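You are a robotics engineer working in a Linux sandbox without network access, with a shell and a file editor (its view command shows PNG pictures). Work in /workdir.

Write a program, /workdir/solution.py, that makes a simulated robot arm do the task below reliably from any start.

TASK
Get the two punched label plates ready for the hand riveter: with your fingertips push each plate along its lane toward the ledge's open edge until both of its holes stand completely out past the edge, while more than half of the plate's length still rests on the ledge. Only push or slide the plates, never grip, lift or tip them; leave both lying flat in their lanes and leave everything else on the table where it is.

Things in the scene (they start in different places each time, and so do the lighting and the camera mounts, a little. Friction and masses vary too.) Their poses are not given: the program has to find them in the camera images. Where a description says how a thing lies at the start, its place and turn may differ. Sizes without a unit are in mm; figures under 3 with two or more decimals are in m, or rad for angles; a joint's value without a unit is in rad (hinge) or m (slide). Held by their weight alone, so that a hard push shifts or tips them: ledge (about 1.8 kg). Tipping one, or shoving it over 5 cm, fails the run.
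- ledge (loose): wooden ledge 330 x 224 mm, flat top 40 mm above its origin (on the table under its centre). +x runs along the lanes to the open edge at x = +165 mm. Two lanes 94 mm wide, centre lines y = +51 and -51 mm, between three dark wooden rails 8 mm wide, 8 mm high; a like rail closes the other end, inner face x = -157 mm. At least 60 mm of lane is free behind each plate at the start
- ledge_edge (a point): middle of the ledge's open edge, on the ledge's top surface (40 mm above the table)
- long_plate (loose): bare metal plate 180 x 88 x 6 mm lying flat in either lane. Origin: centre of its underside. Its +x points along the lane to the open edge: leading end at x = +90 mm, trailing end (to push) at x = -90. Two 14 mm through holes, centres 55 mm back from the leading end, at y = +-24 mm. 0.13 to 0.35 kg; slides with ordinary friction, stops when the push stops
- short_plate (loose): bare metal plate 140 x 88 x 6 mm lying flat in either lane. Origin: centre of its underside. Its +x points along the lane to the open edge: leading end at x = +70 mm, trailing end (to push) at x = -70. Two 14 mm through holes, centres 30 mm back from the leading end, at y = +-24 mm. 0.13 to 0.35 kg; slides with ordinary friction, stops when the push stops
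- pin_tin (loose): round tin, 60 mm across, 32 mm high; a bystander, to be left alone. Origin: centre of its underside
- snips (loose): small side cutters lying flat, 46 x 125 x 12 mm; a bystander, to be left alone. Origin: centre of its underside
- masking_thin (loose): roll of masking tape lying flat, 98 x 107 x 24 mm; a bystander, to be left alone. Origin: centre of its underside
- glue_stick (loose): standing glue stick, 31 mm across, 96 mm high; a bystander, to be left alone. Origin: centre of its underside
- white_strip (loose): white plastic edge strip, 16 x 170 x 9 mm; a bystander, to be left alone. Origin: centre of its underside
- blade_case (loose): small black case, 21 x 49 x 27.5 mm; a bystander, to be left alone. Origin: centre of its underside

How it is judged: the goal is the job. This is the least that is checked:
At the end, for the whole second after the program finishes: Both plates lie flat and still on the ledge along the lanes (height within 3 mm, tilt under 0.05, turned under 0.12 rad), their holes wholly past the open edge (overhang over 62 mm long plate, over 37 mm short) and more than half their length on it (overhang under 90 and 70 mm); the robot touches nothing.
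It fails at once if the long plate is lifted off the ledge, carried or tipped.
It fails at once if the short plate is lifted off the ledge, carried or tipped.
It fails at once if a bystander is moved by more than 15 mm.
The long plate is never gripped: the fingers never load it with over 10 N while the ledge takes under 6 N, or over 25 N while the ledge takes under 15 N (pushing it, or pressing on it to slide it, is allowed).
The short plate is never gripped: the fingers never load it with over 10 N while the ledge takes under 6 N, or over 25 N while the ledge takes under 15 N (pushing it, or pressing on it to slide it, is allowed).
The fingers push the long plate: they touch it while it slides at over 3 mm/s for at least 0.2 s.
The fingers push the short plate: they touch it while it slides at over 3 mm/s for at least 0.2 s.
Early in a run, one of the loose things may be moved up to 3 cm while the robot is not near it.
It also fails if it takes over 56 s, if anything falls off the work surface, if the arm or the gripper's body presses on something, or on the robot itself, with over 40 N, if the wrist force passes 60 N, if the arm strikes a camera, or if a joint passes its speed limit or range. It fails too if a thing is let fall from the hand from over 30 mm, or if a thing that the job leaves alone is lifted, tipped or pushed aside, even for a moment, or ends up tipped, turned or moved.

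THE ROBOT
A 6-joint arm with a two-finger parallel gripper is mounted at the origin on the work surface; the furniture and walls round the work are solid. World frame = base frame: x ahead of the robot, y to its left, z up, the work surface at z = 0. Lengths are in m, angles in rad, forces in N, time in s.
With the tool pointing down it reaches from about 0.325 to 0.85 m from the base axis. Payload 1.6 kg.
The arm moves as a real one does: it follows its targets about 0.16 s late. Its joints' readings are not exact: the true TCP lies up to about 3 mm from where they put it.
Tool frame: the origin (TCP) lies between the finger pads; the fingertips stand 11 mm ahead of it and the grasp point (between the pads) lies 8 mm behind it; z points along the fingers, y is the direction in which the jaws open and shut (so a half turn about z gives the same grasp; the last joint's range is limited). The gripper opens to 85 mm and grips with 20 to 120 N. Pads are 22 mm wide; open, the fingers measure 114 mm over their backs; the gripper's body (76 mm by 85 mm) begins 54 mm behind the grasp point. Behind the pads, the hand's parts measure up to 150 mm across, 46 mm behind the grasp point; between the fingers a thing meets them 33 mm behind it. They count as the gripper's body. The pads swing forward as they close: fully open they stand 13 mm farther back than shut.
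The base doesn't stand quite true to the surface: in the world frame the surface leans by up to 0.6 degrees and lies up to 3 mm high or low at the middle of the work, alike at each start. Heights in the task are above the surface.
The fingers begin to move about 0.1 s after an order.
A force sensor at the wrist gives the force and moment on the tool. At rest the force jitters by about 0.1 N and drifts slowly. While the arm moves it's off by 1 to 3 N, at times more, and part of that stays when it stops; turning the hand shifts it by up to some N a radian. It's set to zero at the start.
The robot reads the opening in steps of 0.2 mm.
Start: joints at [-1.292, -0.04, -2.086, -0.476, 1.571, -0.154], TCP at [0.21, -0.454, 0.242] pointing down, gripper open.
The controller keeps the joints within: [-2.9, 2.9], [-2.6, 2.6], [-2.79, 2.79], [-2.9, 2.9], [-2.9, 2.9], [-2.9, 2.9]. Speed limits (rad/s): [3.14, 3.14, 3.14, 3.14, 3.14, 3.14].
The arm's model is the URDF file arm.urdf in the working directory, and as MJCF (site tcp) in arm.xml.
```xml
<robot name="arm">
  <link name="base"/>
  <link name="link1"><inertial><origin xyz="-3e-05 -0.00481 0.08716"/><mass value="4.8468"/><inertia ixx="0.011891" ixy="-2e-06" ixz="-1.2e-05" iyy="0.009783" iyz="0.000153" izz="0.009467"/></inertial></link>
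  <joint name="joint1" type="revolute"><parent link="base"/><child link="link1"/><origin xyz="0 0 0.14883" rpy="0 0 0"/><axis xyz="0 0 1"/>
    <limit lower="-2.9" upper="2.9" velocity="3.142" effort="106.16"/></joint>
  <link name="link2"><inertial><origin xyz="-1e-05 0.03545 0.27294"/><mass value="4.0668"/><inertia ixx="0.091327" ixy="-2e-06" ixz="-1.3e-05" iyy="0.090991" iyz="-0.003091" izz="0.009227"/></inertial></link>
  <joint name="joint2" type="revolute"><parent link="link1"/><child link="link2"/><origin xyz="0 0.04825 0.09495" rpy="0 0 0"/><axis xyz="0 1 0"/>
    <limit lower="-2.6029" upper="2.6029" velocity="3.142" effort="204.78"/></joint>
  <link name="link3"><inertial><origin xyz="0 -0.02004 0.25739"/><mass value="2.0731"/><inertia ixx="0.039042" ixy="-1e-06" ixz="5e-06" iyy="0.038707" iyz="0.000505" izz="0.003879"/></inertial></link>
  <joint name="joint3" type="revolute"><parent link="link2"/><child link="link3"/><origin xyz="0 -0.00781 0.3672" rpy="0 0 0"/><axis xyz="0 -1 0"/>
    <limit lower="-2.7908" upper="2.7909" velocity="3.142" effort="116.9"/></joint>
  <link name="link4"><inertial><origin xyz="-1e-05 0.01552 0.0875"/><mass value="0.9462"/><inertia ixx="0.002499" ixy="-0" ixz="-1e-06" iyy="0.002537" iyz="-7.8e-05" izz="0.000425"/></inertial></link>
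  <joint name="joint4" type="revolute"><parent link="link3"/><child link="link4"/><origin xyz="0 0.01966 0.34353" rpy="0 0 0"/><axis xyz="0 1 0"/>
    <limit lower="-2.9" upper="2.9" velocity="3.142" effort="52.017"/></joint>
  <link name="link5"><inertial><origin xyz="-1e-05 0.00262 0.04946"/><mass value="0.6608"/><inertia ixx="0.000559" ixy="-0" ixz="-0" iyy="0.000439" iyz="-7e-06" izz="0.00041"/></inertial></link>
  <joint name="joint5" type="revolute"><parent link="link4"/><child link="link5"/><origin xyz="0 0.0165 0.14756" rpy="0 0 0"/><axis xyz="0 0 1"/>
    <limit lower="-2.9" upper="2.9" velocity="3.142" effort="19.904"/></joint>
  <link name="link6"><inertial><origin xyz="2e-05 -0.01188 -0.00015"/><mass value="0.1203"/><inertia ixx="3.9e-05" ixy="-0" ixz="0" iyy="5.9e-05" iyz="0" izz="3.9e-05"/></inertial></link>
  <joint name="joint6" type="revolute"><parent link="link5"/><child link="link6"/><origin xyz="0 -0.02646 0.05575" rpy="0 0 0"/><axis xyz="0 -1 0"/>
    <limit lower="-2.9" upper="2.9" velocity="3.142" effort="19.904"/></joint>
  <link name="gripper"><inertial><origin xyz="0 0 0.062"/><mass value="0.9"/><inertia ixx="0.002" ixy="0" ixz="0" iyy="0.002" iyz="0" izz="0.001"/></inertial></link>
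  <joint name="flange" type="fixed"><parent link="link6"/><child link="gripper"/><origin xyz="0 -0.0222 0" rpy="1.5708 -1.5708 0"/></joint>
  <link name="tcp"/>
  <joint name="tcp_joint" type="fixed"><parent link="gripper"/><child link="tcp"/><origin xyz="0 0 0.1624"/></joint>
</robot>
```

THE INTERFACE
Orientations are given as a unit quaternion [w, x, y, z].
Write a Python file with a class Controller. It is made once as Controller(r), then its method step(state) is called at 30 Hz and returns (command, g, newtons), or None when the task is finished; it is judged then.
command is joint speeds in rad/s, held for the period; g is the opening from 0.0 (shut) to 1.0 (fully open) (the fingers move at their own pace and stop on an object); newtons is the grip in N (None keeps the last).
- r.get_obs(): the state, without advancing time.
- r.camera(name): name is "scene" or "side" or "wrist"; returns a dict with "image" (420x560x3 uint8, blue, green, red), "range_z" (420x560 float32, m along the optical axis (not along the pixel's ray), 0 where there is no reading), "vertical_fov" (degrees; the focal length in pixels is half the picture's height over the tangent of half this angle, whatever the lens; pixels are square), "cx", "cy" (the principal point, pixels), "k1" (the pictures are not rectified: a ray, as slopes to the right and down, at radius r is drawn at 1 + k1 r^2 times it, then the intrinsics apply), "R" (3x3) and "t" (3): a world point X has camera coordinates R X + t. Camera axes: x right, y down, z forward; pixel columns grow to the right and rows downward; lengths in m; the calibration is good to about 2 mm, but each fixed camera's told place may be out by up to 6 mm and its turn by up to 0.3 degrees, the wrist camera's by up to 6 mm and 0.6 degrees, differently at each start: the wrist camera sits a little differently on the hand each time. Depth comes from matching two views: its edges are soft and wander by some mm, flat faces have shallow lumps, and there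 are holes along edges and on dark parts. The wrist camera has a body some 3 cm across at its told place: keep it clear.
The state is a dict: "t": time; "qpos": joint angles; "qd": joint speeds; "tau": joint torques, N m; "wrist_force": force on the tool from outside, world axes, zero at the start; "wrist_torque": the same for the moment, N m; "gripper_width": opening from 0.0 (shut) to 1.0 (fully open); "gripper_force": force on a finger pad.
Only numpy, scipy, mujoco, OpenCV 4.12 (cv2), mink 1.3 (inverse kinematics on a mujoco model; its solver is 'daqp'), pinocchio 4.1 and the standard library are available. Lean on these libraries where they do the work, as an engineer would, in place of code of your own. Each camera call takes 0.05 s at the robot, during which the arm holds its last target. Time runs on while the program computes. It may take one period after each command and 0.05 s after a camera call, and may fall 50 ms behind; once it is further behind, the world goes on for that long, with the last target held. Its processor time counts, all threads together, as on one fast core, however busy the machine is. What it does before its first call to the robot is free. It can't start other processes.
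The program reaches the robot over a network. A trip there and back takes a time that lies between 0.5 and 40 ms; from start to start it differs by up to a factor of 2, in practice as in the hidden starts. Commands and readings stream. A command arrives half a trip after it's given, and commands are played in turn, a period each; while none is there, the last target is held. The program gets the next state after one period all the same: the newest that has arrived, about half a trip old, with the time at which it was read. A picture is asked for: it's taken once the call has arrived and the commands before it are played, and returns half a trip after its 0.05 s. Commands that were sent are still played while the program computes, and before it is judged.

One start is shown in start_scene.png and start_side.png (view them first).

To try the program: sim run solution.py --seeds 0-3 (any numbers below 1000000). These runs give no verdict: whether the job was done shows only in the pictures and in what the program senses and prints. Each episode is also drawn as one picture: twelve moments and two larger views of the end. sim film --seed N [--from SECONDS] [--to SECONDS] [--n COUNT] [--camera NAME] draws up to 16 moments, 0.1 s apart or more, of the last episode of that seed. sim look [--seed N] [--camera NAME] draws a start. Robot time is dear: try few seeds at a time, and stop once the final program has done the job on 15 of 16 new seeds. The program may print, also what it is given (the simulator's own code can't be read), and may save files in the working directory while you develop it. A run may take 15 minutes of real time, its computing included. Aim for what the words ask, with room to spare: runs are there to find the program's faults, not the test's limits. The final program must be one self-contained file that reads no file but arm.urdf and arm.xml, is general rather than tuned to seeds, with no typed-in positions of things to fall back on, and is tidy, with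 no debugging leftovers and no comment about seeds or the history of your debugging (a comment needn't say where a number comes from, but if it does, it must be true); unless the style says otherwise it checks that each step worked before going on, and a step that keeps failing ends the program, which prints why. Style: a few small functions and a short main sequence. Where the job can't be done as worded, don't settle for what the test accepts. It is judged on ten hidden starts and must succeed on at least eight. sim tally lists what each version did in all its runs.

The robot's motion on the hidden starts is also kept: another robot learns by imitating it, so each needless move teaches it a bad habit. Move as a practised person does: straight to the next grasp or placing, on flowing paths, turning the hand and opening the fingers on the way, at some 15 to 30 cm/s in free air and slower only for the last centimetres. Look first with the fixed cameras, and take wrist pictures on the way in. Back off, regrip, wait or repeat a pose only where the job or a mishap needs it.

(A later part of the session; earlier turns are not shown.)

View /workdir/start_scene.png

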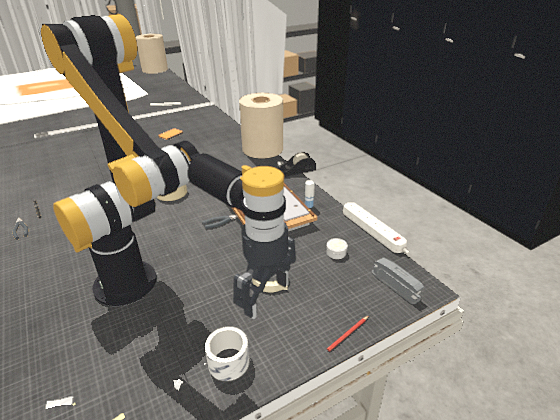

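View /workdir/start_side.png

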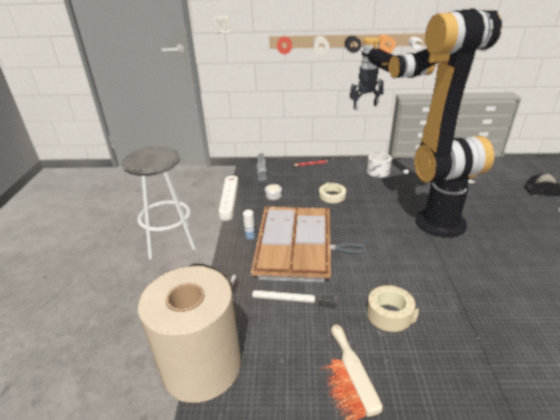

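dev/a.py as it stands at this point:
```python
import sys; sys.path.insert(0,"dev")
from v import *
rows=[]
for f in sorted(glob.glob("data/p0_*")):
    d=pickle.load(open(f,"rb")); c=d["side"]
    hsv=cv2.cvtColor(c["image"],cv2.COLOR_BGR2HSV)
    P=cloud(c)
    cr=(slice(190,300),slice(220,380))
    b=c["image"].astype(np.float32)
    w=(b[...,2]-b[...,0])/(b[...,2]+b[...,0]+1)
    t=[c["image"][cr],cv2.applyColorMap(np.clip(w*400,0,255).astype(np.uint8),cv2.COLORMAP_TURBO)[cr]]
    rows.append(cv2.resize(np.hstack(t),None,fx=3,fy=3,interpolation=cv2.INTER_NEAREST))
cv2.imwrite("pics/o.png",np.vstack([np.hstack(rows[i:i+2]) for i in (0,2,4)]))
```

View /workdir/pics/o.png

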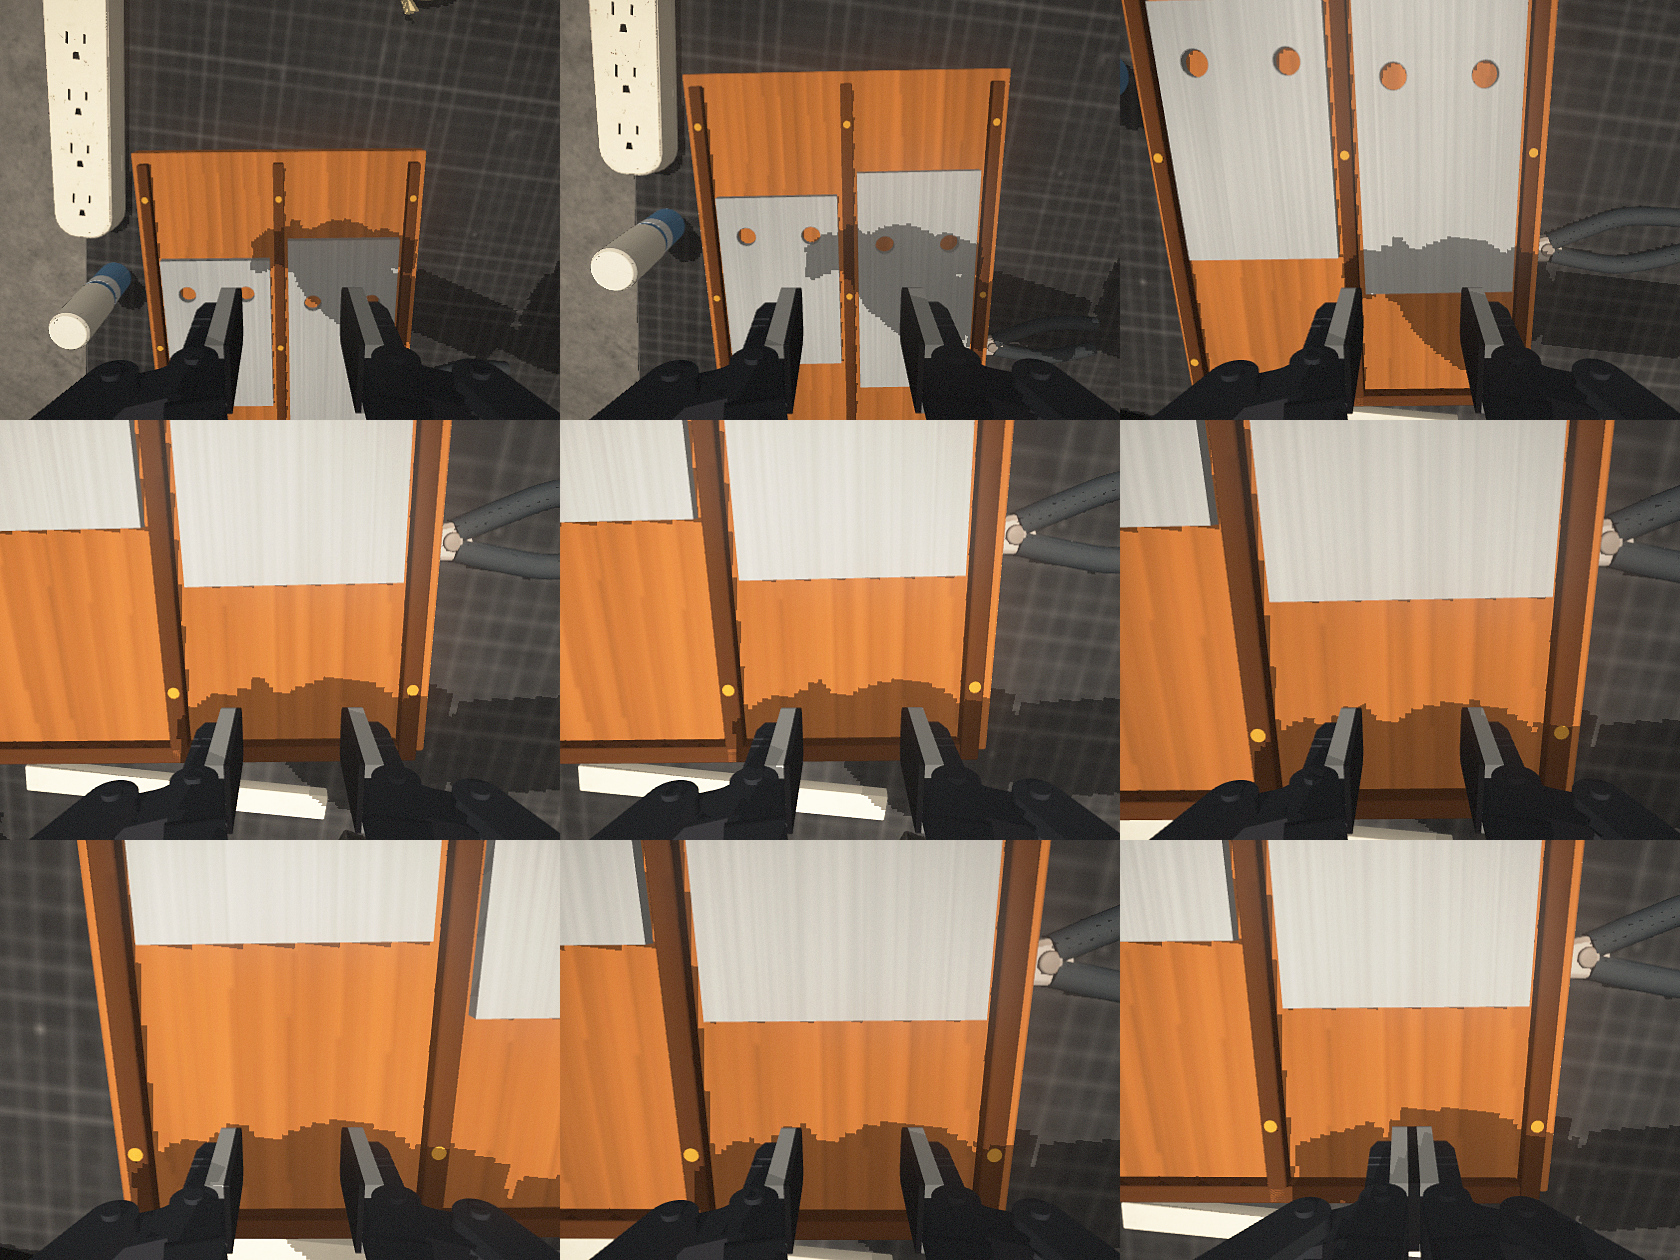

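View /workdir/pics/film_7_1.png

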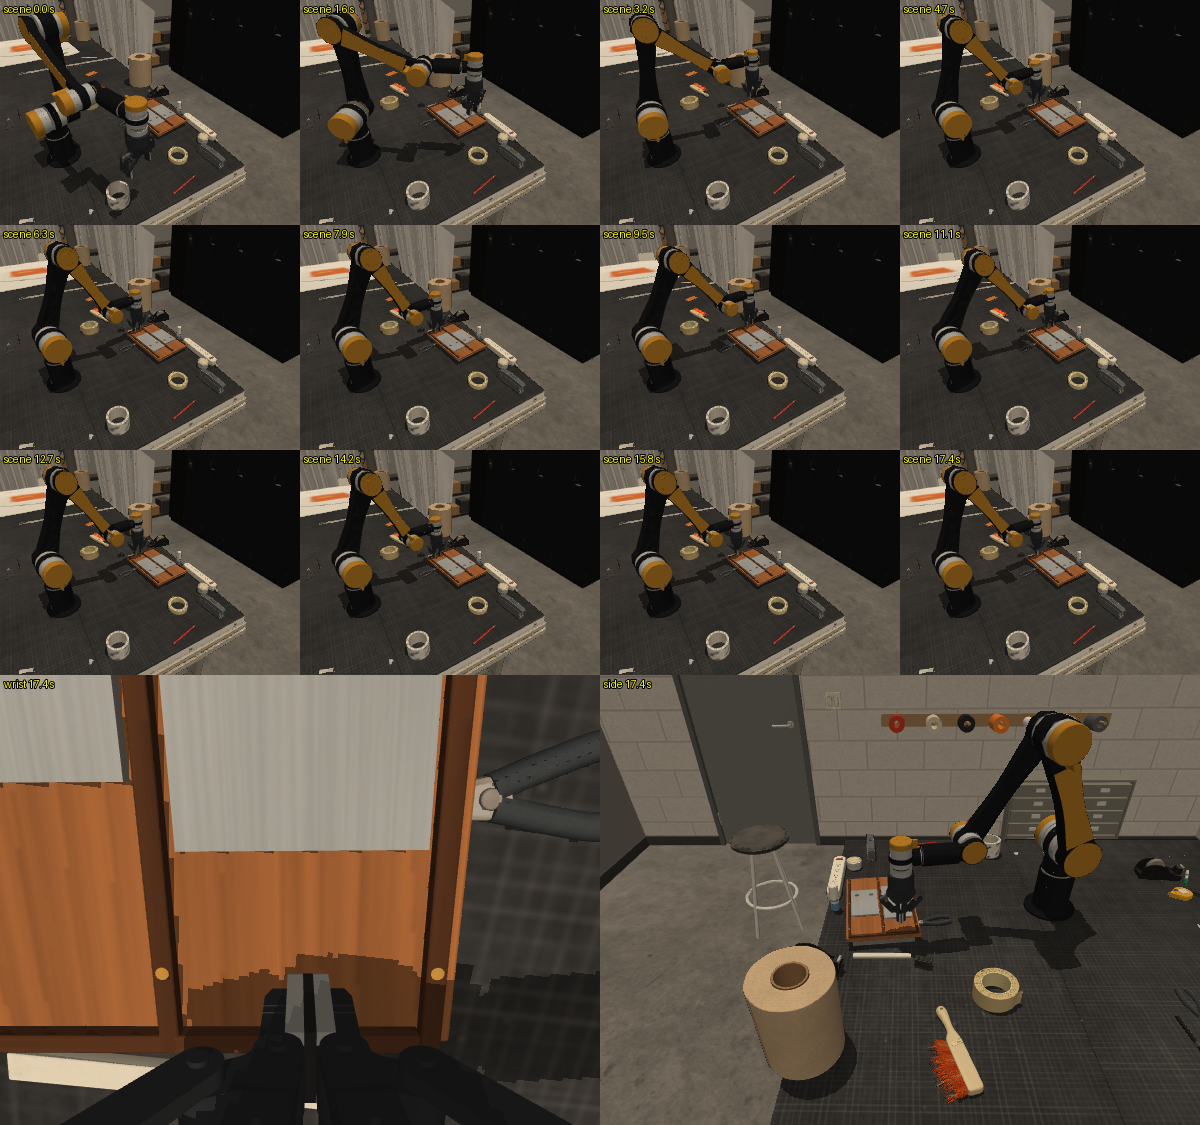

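```bash
cd /workdir; cat > solution.py <<'E'
"""Push two label plates along their lanes until their holes stand past the ledge's edge.

A fixed camera finds the ledge and the wrist camera measures it on the way in. The fingertips,
a little apart so that a plate runs straight, feel for the lane's floor once and then push each
plate just above it. A last picture from the withdrawing hand checks both overhangs.

Places on the ledge are (x, y): x along the lanes, 0 at the open edge and negative behind it,
y across them from the middle rail. Poses of the hand are (x, y, z, yaw) in the world frame.
"""
from dataclasses import dataclass
from pathlib import Path

import cv2
import mink
import mujoco
import numpy as np
from scipy.interpolate import CubicHermiteSpline

DT = 1 / 30
LEDGE_LENGTH, LEDGE_WIDTH, LEDGE_HEIGHT = 0.330, 0.224, 0.040
LANES, LANE_END = (-0.051, 0.051), -0.322
PLATE_THICKNESS, HOLE_RADIUS, HOLE_Y = 0.006, 0.007, 0.024
PLATE_KINDS = (("long plate", 0.180, 0.055), ("short plate", 0.140, 0.030))

OPENING, GRIP = 0.4, 20.0
TIP_DEPTH, TIP_FRONT = 0.011, 0.011  # the fingertips' reach below and ahead of the TCP
RUN_UP = 0.016                       # gap left behind a plate when the fingers come down
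SKIM = 0.0025                        # the fingertips' height over the lane during a push
HOVER = 0.030                        # their height when crossing the rails
HEIGHT_DOUBT = 0.007                 # how far the lane may be from its nominal height
LOOK_X, LOOK_Z = -0.060, 0.230       # from here the wrist camera sees edge and plates
MARGIN = 0.005                       # a finished plate is at least this far inside its limits
AIR_SPEED, PUSH_SPEED, FEEL_SPEED = 0.22, 0.08, 0.010
TOUCH_FORCE, JAM_FORCE = 3.0, 12.0
TRIES = 3
STILL = np.zeros(4)


class Mishap(Exception):
    """A step did not work; another look and another try may put it right."""


@dataclass
class Ledge:
    edge: np.ndarray  # middle of the open edge, where the camera puts it
    yaw: float

    @property
    def axes(self):
        c, s = np.cos(self.yaw), np.sin(self.yaw)
        return np.array([[c, s, 0], [-s, c, 0], [0, 0, 1]])

    def points(self, x, y, above=0.0):
        return self.edge + np.stack(np.broadcast_arrays(x, y, above), -1) @ self.axes

    def local(self, point):
        return self.axes @ (point[:3] - self.edge)

    def pose(self, x, y, z):
        return np.r_[self.points(x, y)[:2], z, self.yaw]

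    def velocity(self, x, y, z):
        return np.r_[np.array([x, y, z]) @ self.axes, 0]


@dataclass
class Plate:
    name: str
    length: float
    hole_back: float  # from the leading end to the holes' centres
    lane: float
    tail: float = 0.0  # x of the trailing end

    @property
    def overhang(self):
        return self.tail + self.length

    @property
    def limits(self):
        """The overhangs between which the holes are clear and over half is on the ledge."""
        return self.hole_back + HOLE_RADIUS, self.length / 2

    @property
    def to_go(self):
        return np.mean(self.limits) - self.overhang

    @property
    def ready(self):
        return self.limits[0] + MARGIN < self.overhang < self.limits[1] - MARGIN


class View:
    """One picture, with each pixel's height and how much it has the wood's orange colour."""

    def __init__(self, shot):
        self.shot = shot
        depth = shot["range_z"]
        self.focal = depth.shape[0] / 2 / np.tan(np.radians(shot["vertical_fov"]) / 2)
        self.centre = np.array([shot["cx"], shot["cy"]])
        self.eye = -shot["R"].T @ shot["t"]
        rows, cols = np.ogrid[:depth.shape[0], :depth.shape[1]]
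        right, down, ahead = shot["R"][:, 2]
        climb = (right * (cols - shot["cx"]) + down * (rows - shot["cy"])) / self.focal + ahead
        self.height = np.where(depth > 0, self.eye[2] + climb * depth, np.nan).astype(np.float32)
        blue, _, red = cv2.split(shot["image"].astype(np.float32))
        self.orange = (red - blue) / (red + blue + 10)
        level = np.abs(self.height - LEDGE_HEIGHT) < 0.02
        self.sure_wood = level & (self.orange > 0.25)
        if self.sure_wood.sum() < 200:
            raise Mishap("no ledge in the picture")
        self.wood_level = 0.6 * np.median(self.orange[self.sure_wood])

    def on_plane(self, pixels, z):
        """World points at height z that are drawn at these pixels."""
        slopes = (pixels - self.centre) / self.focal
        slopes /= 1 + self.shot["k1"] * (slopes ** 2).sum(-1, keepdims=True)
        rays = np.c_[slopes, np.ones(len(slopes))] @ self.shot["R"]
        return self.eye + rays * ((z - self.eye[2]) / rays[:, 2:])

    def sample(self, layer, points):
        """A layer's values where a grid of world points is drawn; NaN outside the picture."""
        seen = points @ self.shot["R"].T + self.shot["t"]
        slopes = seen[..., :2] / seen[..., 2:]
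        slopes *= 1 + self.shot["k1"] * (slopes ** 2).sum(-1, keepdims=True)
        pixels = (self.centre + self.focal * slopes).astype(np.float32)
        return cv2.remap(layer, pixels, None, cv2.INTER_LINEAR, borderValue=np.nan)

    def wood(self, ledge, xs, ys):
        """Map at the plates' height, rows along x: 1 wood, -1 not wood, 0 hidden."""
        grid = ledge.points(xs[:, None], ys[None, :], PLATE_THICKNESS)
        visible = self.sample(self.height, grid) < ledge.edge[2] + 0.025
        return np.where(self.sample(self.orange, grid) > self.wood_level, 1, -1 * visible)


def wood_outline(view):
    """Corners of the smallest rectangle round the wood at the ledge's height, in turn."""
    mask = (view.orange > view.wood_level) & ~(view.height > LEDGE_HEIGHT + 0.035)
    mask = cv2.morphologyEx(mask.astype(np.uint8), cv2.MORPH_OPEN, np.ones((2, 2), np.uint8))
    count, labels = cv2.connectedComponents(mask)
    votes = np.bincount(labels[view.sure_wood], minlength=count)
    votes[0] = 0
    mask = (votes > 0.2 * votes.max())[labels]
    if not mask.any():
        raise Mishap("no ledge in the picture")
    top = np.nanpercentile(view.height[mask], 35)
    contours, _ = cv2.findContours(mask.astype(np.uint8), cv2.RETR_EXTERNAL, cv2.CHAIN_APPROX_SIMPLE)
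    points = view.on_plane(np.concatenate(contours)[:, 0], top)
    corners = cv2.boxPoints(cv2.minAreaRect(points[:, :2].astype(np.float32)))
    return np.c_[corners, np.full(4, top)]


def ledge_ends(view, tolerance):
    """A Ledge for each side of the outline that is as long as the open edge."""
    corners = wood_outline(view)
    ends = []
    for a, b in zip(corners, np.roll(corners, 1, axis=0)):
        width = np.linalg.norm(a - b)
        if abs(width - LEDGE_WIDTH) < tolerance:
            outward = (a + b) / 2 - corners.mean(0)
            edge = view.eye + ((a + b) / 2 - view.eye) * LEDGE_WIDTH / width
            ends.append(Ledge(edge, np.arctan2(outward[1], outward[0])))
    return ends


def fit_plate(view, ledge, plate):
    """Slide the plate along its lane to cover most of what is not wood; returns that length."""
    step = 0.001
    xs = np.arange(LANE_END + 0.02, 0, step)
    metal = -view.wood(ledge, xs, plate.lane + np.arange(-0.036, 0.037, 0.003)).mean(1)
    size = round(plate.length / step)
    covered = np.convolve(metal, np.ones(size))[size - 1:] * step
    plate.tail = xs[covered.argmax()] - step / 2
    return covered.max()


def hole_colour(view, ledge, plates):
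    """How much wood shows where the holes would be if the plates pointed along the ledge."""
    holes = [ledge.points(p.overhang - p.hole_back, p.lane + np.array([-HOLE_Y, HOLE_Y]),
                          PLATE_THICKNESS) for p in plates]
    return np.nansum(view.sample(cv2.blur(view.orange, (3, 3)), np.array(holes)))


def find_all(view):
    """The ledge and its plates from a fixed camera's picture of the whole."""
    found = []
    for ledge in ledge_ends(view, tolerance=0.02):
        options = [[Plate(*kind, lane) for kind, lane in zip(PLATE_KINDS, lanes)]
                   for lanes in (LANES, LANES[::-1])]
        cover = [[fit_plate(view, ledge, p) / p.length for p in plates] for plates in options]
        best = np.argmax(np.sum(cover, axis=1))
        if min(cover[best]) > 0.75:
            found.append((ledge, options[best]))
    if not found:
        raise Mishap("the ledge and both plates are not in view")
    return max(found, key=lambda option: hole_colour(view, *option))


def refine(view, ledge, plates):
    """The ledge measured afresh from a wrist picture of its open end; updates the plates."""
    ends = [end for end in ledge_ends(view, tolerance=0.008) if np.cos(end.yaw - ledge.yaw) > 0.9]
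    if not ends or np.isnan(view.sample(view.orange, ends[0].points(0.005, np.array([LANES])))).any():
        raise Mishap("the wrist camera does not see the whole open edge")
    for plate in plates:
        if fit_plate(view, ends[0], plate) < 0.02:
            raise Mishap(f"the {plate.name} is not in its lane")
    return ends[0]


def confirm(view, ledge, plate, tail, tolerance):
    """Check in a close picture that the plate is between its rails and ends near tail."""
    fit_plate(view, ledge, plate)
    rails = view.wood(ledge, plate.tail + np.arange(0.01, 0.05, 0.002), plate.lane + np.array(LANES))
    if abs(plate.tail - tail) > tolerance or rails.mean(0).min() < 0.5:
        raise Mishap(f"the {plate.name} is not where it should be")


class Arm:
    """Smooth paths of the downward-pointing hand; the moves are generators of joint speeds."""

    def __init__(self):
        self.model = mujoco.MjModel.from_xml_path(str(Path(__file__).with_name("arm.xml")))
        self.data = mujoco.MjData(self.model)
        self.joints = mink.Configuration(self.model)
        self.task = mink.FrameTask("tcp", "site", position_cost=1.0, orientation_cost=1.0)
        self.limits = [mink.ConfigurationLimit(self.model), mink.VelocityLimit(
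            self.model, {self.model.joint(i).name: 2.0 for i in range(self.model.njnt)})]
        self.state = self.target = None
        self.velocity = STILL

    def start(self, state):
        self.state = state
        self.joints.update(state["qpos"])
        self.target = self.measured()

    def measured(self):
        self.data.qpos[:] = self.state["qpos"]
        mujoco.mj_kinematics(self.model, self.data)
        tcp = self.data.site("tcp")
        return np.r_[tcp.xpos, np.arctan2(tcp.xmat[3], tcp.xmat[0])]

    def aim(self, pose):
        """Joint speeds that bring the target to this pose in one period."""
        self.velocity, self.target = (pose - self.target) / DT, pose
        turn = mink.SO3.from_rpy_radians(np.pi, 0, pose[3])
        self.task.set_target(mink.SE3.from_rotation_and_translation(turn, pose[:3]))
        before = self.joints.q
        speeds = mink.solve_ik(self.joints, [self.task], DT, "daqp", 1e-6, limits=self.limits)
        self.joints.integrate_inplace(speeds, DT)
        return (self.joints.q - before) / DT

    def move(self, goal, speed, end_velocity=STILL, max_force=np.inf):
        """Flow from the present motion to the goal at this mean speed."""
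        span = goal - self.target
        steps = max(3, round(max(np.linalg.norm(span[:3]) / speed, abs(span[3])) / DT))
        path = CubicHermiteSpline([0, steps * DT], [self.target, goal], [self.velocity, end_velocity])
        rest_force = self.state["wrist_force"]
        for i in range(steps):
            if np.linalg.norm(self.state["wrist_force"] - rest_force) > max_force:
                self.velocity = STILL
                raise Mishap("the fingers met too much resistance")
            yield self.aim(path((i + 1) * DT))
        self.velocity = end_velocity

    def settle(self):
        """Hold the target until the arm has caught up with it."""
        for _ in range(15):
            if np.linalg.norm((self.measured() - self.target)[:3]) < 0.001:
                return
            yield self.aim(self.target)

    def feel_down(self, lowest):
        """Creep down until the fingertips touch; returns the TCP's height there."""
        forces = [self.state["wrist_force"][2]]
        while self.state["wrist_force"][2] - np.median(forces[-10:]) < TOUCH_FORCE:
            if self.target[2] < lowest:
                raise Mishap("the fingers felt no lane under them")
            forces.append(self.state["wrist_force"][2])
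            yield self.aim(self.target - [0, 0, FEEL_SPEED * DT, 0])
        self.velocity = STILL
        return self.measured()[2]


class Controller:
    def __init__(self, r):
        cv2.setNumThreads(1)
        self.robot, self.arm = r, Arm()
        self.ledge, self.plates = None, []
        self.floor = None  # the TCP's height with the fingertips on the lane, once felt
        self.arm.start(r.get_obs())
        shot = r.camera("wrist")
        hand = self.arm.measured()
        eye = -shot["R"].T @ shot["t"] - hand[:3]
        self.camera_lead = eye[:2] @ [np.cos(hand[3]), np.sin(hand[3])]
        self.script = self.run()

    def step(self, state):
        self.arm.state = state
        speeds = next(self.script, None)
        return None if speeds is None else (speeds, OPENING, GRIP)

    def look(self, camera="wrist"):
        return View(self.robot.camera(camera))

    def height(self, above):
        """The TCP's height with the fingertips this far above the lane."""
        return above + (LEDGE_HEIGHT + TIP_DEPTH if self.floor is None else self.floor)

    def locate(self):
        """Find the ledge with a fixed camera, and put the plate nearer the hand first."""
        for camera in ("side", "scene"):
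            try:
                self.ledge, self.plates = find_all(self.look(camera))
            except Mishap as mishap:
                print(f"{camera} camera: {mishap}")
                continue
            side = self.ledge.local(self.arm.target)[1]
            self.plates.sort(key=lambda plate: abs(plate.lane - side))
            return
        if self.ledge is None:
            raise Mishap("neither fixed camera shows the ledge")

    def survey(self, passing):
        """Measure the ledge and plates from over the open end, in passing or at a stop."""
        if passing:
            lane = self.plates[0].lane
            goal = self.ledge.pose(LOOK_X - 0.04, 0.6 * lane, LOOK_Z - 0.015)
            onward = self.ledge.velocity(-0.19, 0.04 * -np.sign(lane), -0.08)
            yield from self.arm.move(goal, AIR_SPEED, onward)
        else:
            side = np.clip(self.ledge.local(self.arm.target)[1], -0.035, 0.035)
            yield from self.arm.move(self.ledge.pose(LOOK_X - 0.02, side, LOOK_Z), 0.8 * AIR_SPEED)
            yield from self.arm.settle()
        self.ledge = refine(self.look(), self.ledge, self.plates)

    def set_down(self, plate):
        """Bring the fingertips to just above the lane, behind the plate."""
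        def behind(above):
            return self.ledge.pose(plate.tail - RUN_UP - TIP_FRONT, plate.lane, self.height(above))

        yield from self.arm.move(behind(HOVER), 0.8 * AIR_SPEED, self.ledge.velocity(0, 0, -0.08))
        confirm(self.look(), self.ledge, plate, plate.tail, tolerance=0.008)
        if self.floor is None:
            yield from self.arm.move(behind(HEIGHT_DOUBT), 0.05, self.ledge.velocity(0, 0, -FEEL_SPEED))
            self.floor = yield from self.arm.feel_down(self.height(-2 * HEIGHT_DOUBT))
        yield from self.arm.move(behind(SKIM), 0.05)

    def push(self, plate):
        """Push the plate to the middle of its allowed overhangs, watching its trailing end."""
        def slide(x, speed, end_speed=0.0):
            return self.arm.move(self.ledge.pose(x, plate.lane, self.height(SKIM)), speed,
                                 self.ledge.velocity(end_speed, 0, 0), JAM_FORCE)

        yield from slide(plate.tail - TIP_FRONT + max(plate.to_go - 0.015, 0), PUSH_SPEED, 0.04)
        for _ in range(TRIES):
            view = self.look()
            hand = self.ledge.local(view.eye)[0] - self.camera_lead
            confirm(view, self.ledge, plate, hand + TIP_FRONT, tolerance=0.012)
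            if plate.to_go < 0.004:
                return
            yield from slide(hand + plate.to_go, 0.03)
            yield from self.arm.settle()
        raise Mishap(f"the {plate.name} stops short")

    def lift_off(self, back):
        """Draw the fingertips back from the plate first, so that rising cannot tip it."""
        x, y, _ = self.ledge.local(self.arm.target)
        yield from self.arm.move(self.ledge.pose(x - 0.005, y, self.arm.target[2]), 0.035,
                                 self.ledge.velocity(-0.05, 0, 0))
        rise = self.ledge.velocity(-0.15, 0, 0.05) if back else self.ledge.velocity(0, 0, 0.18)
        yield from self.arm.move(self.ledge.pose(x - (0.035 if back else 0.012), y, self.height(HOVER)), 0.12, rise)

    def run(self):
        for attempt in range(TRIES + 1):
            try:
                if self.ledge is None:
                    self.locate()
                yield from self.survey(passing=attempt == 0)
                todo = [plate for plate in self.plates if not plate.ready]
                if not todo or attempt == TRIES or any(plate.to_go < 0 for plate in todo):
                    break
                for plate in todo:
                    yield from self.set_down(plate)
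                    yield from self.push(plate)
                    yield from self.lift_off(back=plate is not todo[-1])
            except Mishap as mishap:
                print(mishap)
        for plate in self.plates:
            print(plate.name, plate.overhang, plate.ready)
E
cat > dev/c.py <<'E'
import sys; sys.path.insert(0,"dev"); sys.path.insert(0,".")
import pickle,glob,time,numpy as np,cv2
import solution as S
cv2.setNumThreads(1)
np.set_printoptions(precision=4,suppress=True,linewidth=200)
for f in sorted(glob.glob("data/p0_*")):
    d=pickle.load(open(f,"rb"))
    for n in ("side","scene"):
        try:
            t=time.time();v=S.View(d[n]);L,P=S.find_all(v);print(n,L,[(p.name,p.lane,round(p.tail,4)) for p in P],v.wood_level,time.time()-t)
            c=S.wood_outline(v);print("   ",np.linalg.norm(c-np.roll(c,1,0),axis=1),c[0,2])
        except S.Mishap as e: print(n,e)
log,pics=pickle.load(open(sorted(glob.glob("data/p1_*"))[-1],"rb"))
L,P=S.find_all(S.View(pics[0]));print(L,P)
for p in pics[1:3]:
    t=time.time();v=S.View(p);L=S.refine(v,L,P);print(L,[p.tail for p in P],time.time()-t)
    c=S.wood_outline(v);print("   ",np.linalg.norm(c-np.roll(c,1,0),axis=1),c[0,2])
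for p in pics[3:]:
    if p["name"]!="wrist":continue
    t=time.time();v=S.View(p);print([(round(S.fit_plate(v,L,q),4),round(q.tail,4)) for q in P],np.nanpercentile(v.height[v.sure_wood],35),v.wood_level,time.time()-t)
E
python dev/c.py
```

```text
side Ledge(edge=array([0.4749, 0.7304, 0.0818]), yaw=np.float32(1.589566)) [('long plate', -0.051, np.float64(-0.2545)), ('short plate', 0.051, np.float64(-0.3025))] 0.16167665 0.016819000244140625
    [0.2384 0.7603 0.2384 0.7603] 0.03370341
scene the ledge and both plates are not in view
side the ledge and both plates are not in view
scene the ledge and both plates are not in view
side Ledge(edge=array([ 0.5852, -0.0854,  0.0642]), yaw=np.float32(-1.4301224)) [('long plate', -0.051, np.float64(-0.2475)), ('short plate', 0.051, np.float64(-0.2185))] 0.17094973 0.012221574783325195
    [0.2334 0.8588 0.2334 0.8588] 0.0317886
scene the ledge and both plates are not in view
side Ledge(edge=array([0.4691, 0.7086, 0.0464]), yaw=np.float32(1.5702987)) [('long plate', -0.051, np.float64(-0.2385)), ('short plate', 0.051, np.float64(-0.2835))] 0.16027397 0.013746261596679688
    [0.7865 0.23   0.7865 0.23  ] 0.025704367
scene the ledge and both plates are not in view
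side the ledge and both plates are not in view
scene the ledge and both plates are not in view
side Ledge(edge=array([0.441 , 0.7054, 0.0502]), yaw=np.float32(1.6349434)) [('long plate', -0.051, np.float64(-0.1945)), ('short plate', 0.051, np.float64(-0.2745))] 0.15808384 0.01265406608581543
    [0.2326 0.8075 0.2326 0.8075] 0.020089667
scene the ledge and both plates are not in view
Ledge(edge=array([ 0.5856, -0.0853,  0.0643]), yaw=np.float32(-1.4289542)) [Plate(name='long plate', length=0.18, hole_back=0.055, lane=-0.051, tail=np.float64(-0.24849999999999994)), Plate(name='short plate', length=0.14, hole_back=0.03, lane=0.051, tail=np.float64(-0.22649999999999992))]
Ledge(edge=array([ 0.5935, -0.1151,  0.0426]), yaw=np.float32(-1.4236422)) [np.float64(-0.24849999999999994), np.float64(-0.22549999999999992)] 0.008617877960205078
    [0.2235 0.2485 0.2235 0.2485] 0.043257568
Ledge(edge=array([ 0.5937, -0.1135,  0.0428]), yaw=np.float32(-1.4242843)) [np.float64(-0.24749999999999994), np.float64(-0.22449999999999992)] 0.008926630020141602
    [0.2238 0.2886 0.2238 0.2886] 0.043060184
[(np.float64(0.1504), np.float64(-0.2495)), (np.float64(0.1304), np.float64(-0.2255))] 0.044081997 0.30533808 0.006795167922973633
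[(np.float64(0.0594), np.float64(-0.2485)), (np.float64(0.0245), np.float64(-0.2255))] 0.04345594 0.30873787 0.007400035858154297
[(np.float64(0.0552), np.float64(-0.2485)), (np.float64(0.0199), np.float64(-0.2255))] 0.043427188 0.30869567 0.008255720138549805
[(np.float64(0.05), np.float64(-0.2485)), (np.float64(0.0084), np.float64(-0.2255))] 0.043388125 0.31295684 0.007941484451293945
[(np.float64(0.0079), np.float64(-0.2475)), (np.float64(0.0272), np.float64(-0.2245))] 0.043227162 0.30596027 0.008793115615844727
[(np.float64(0.0507), np.float64(-0.2495)), (np.float64(0.0079), np.float64(-0.2245))] 0.043382328 0.31285715 0.008172988891601562
[(np.float64(0.0538), np.float64(-0.2495)), (np.float64(0.0141), np.float64(-0.2245))] 0.04342344 0.31139243 0.0077779293060302734
```

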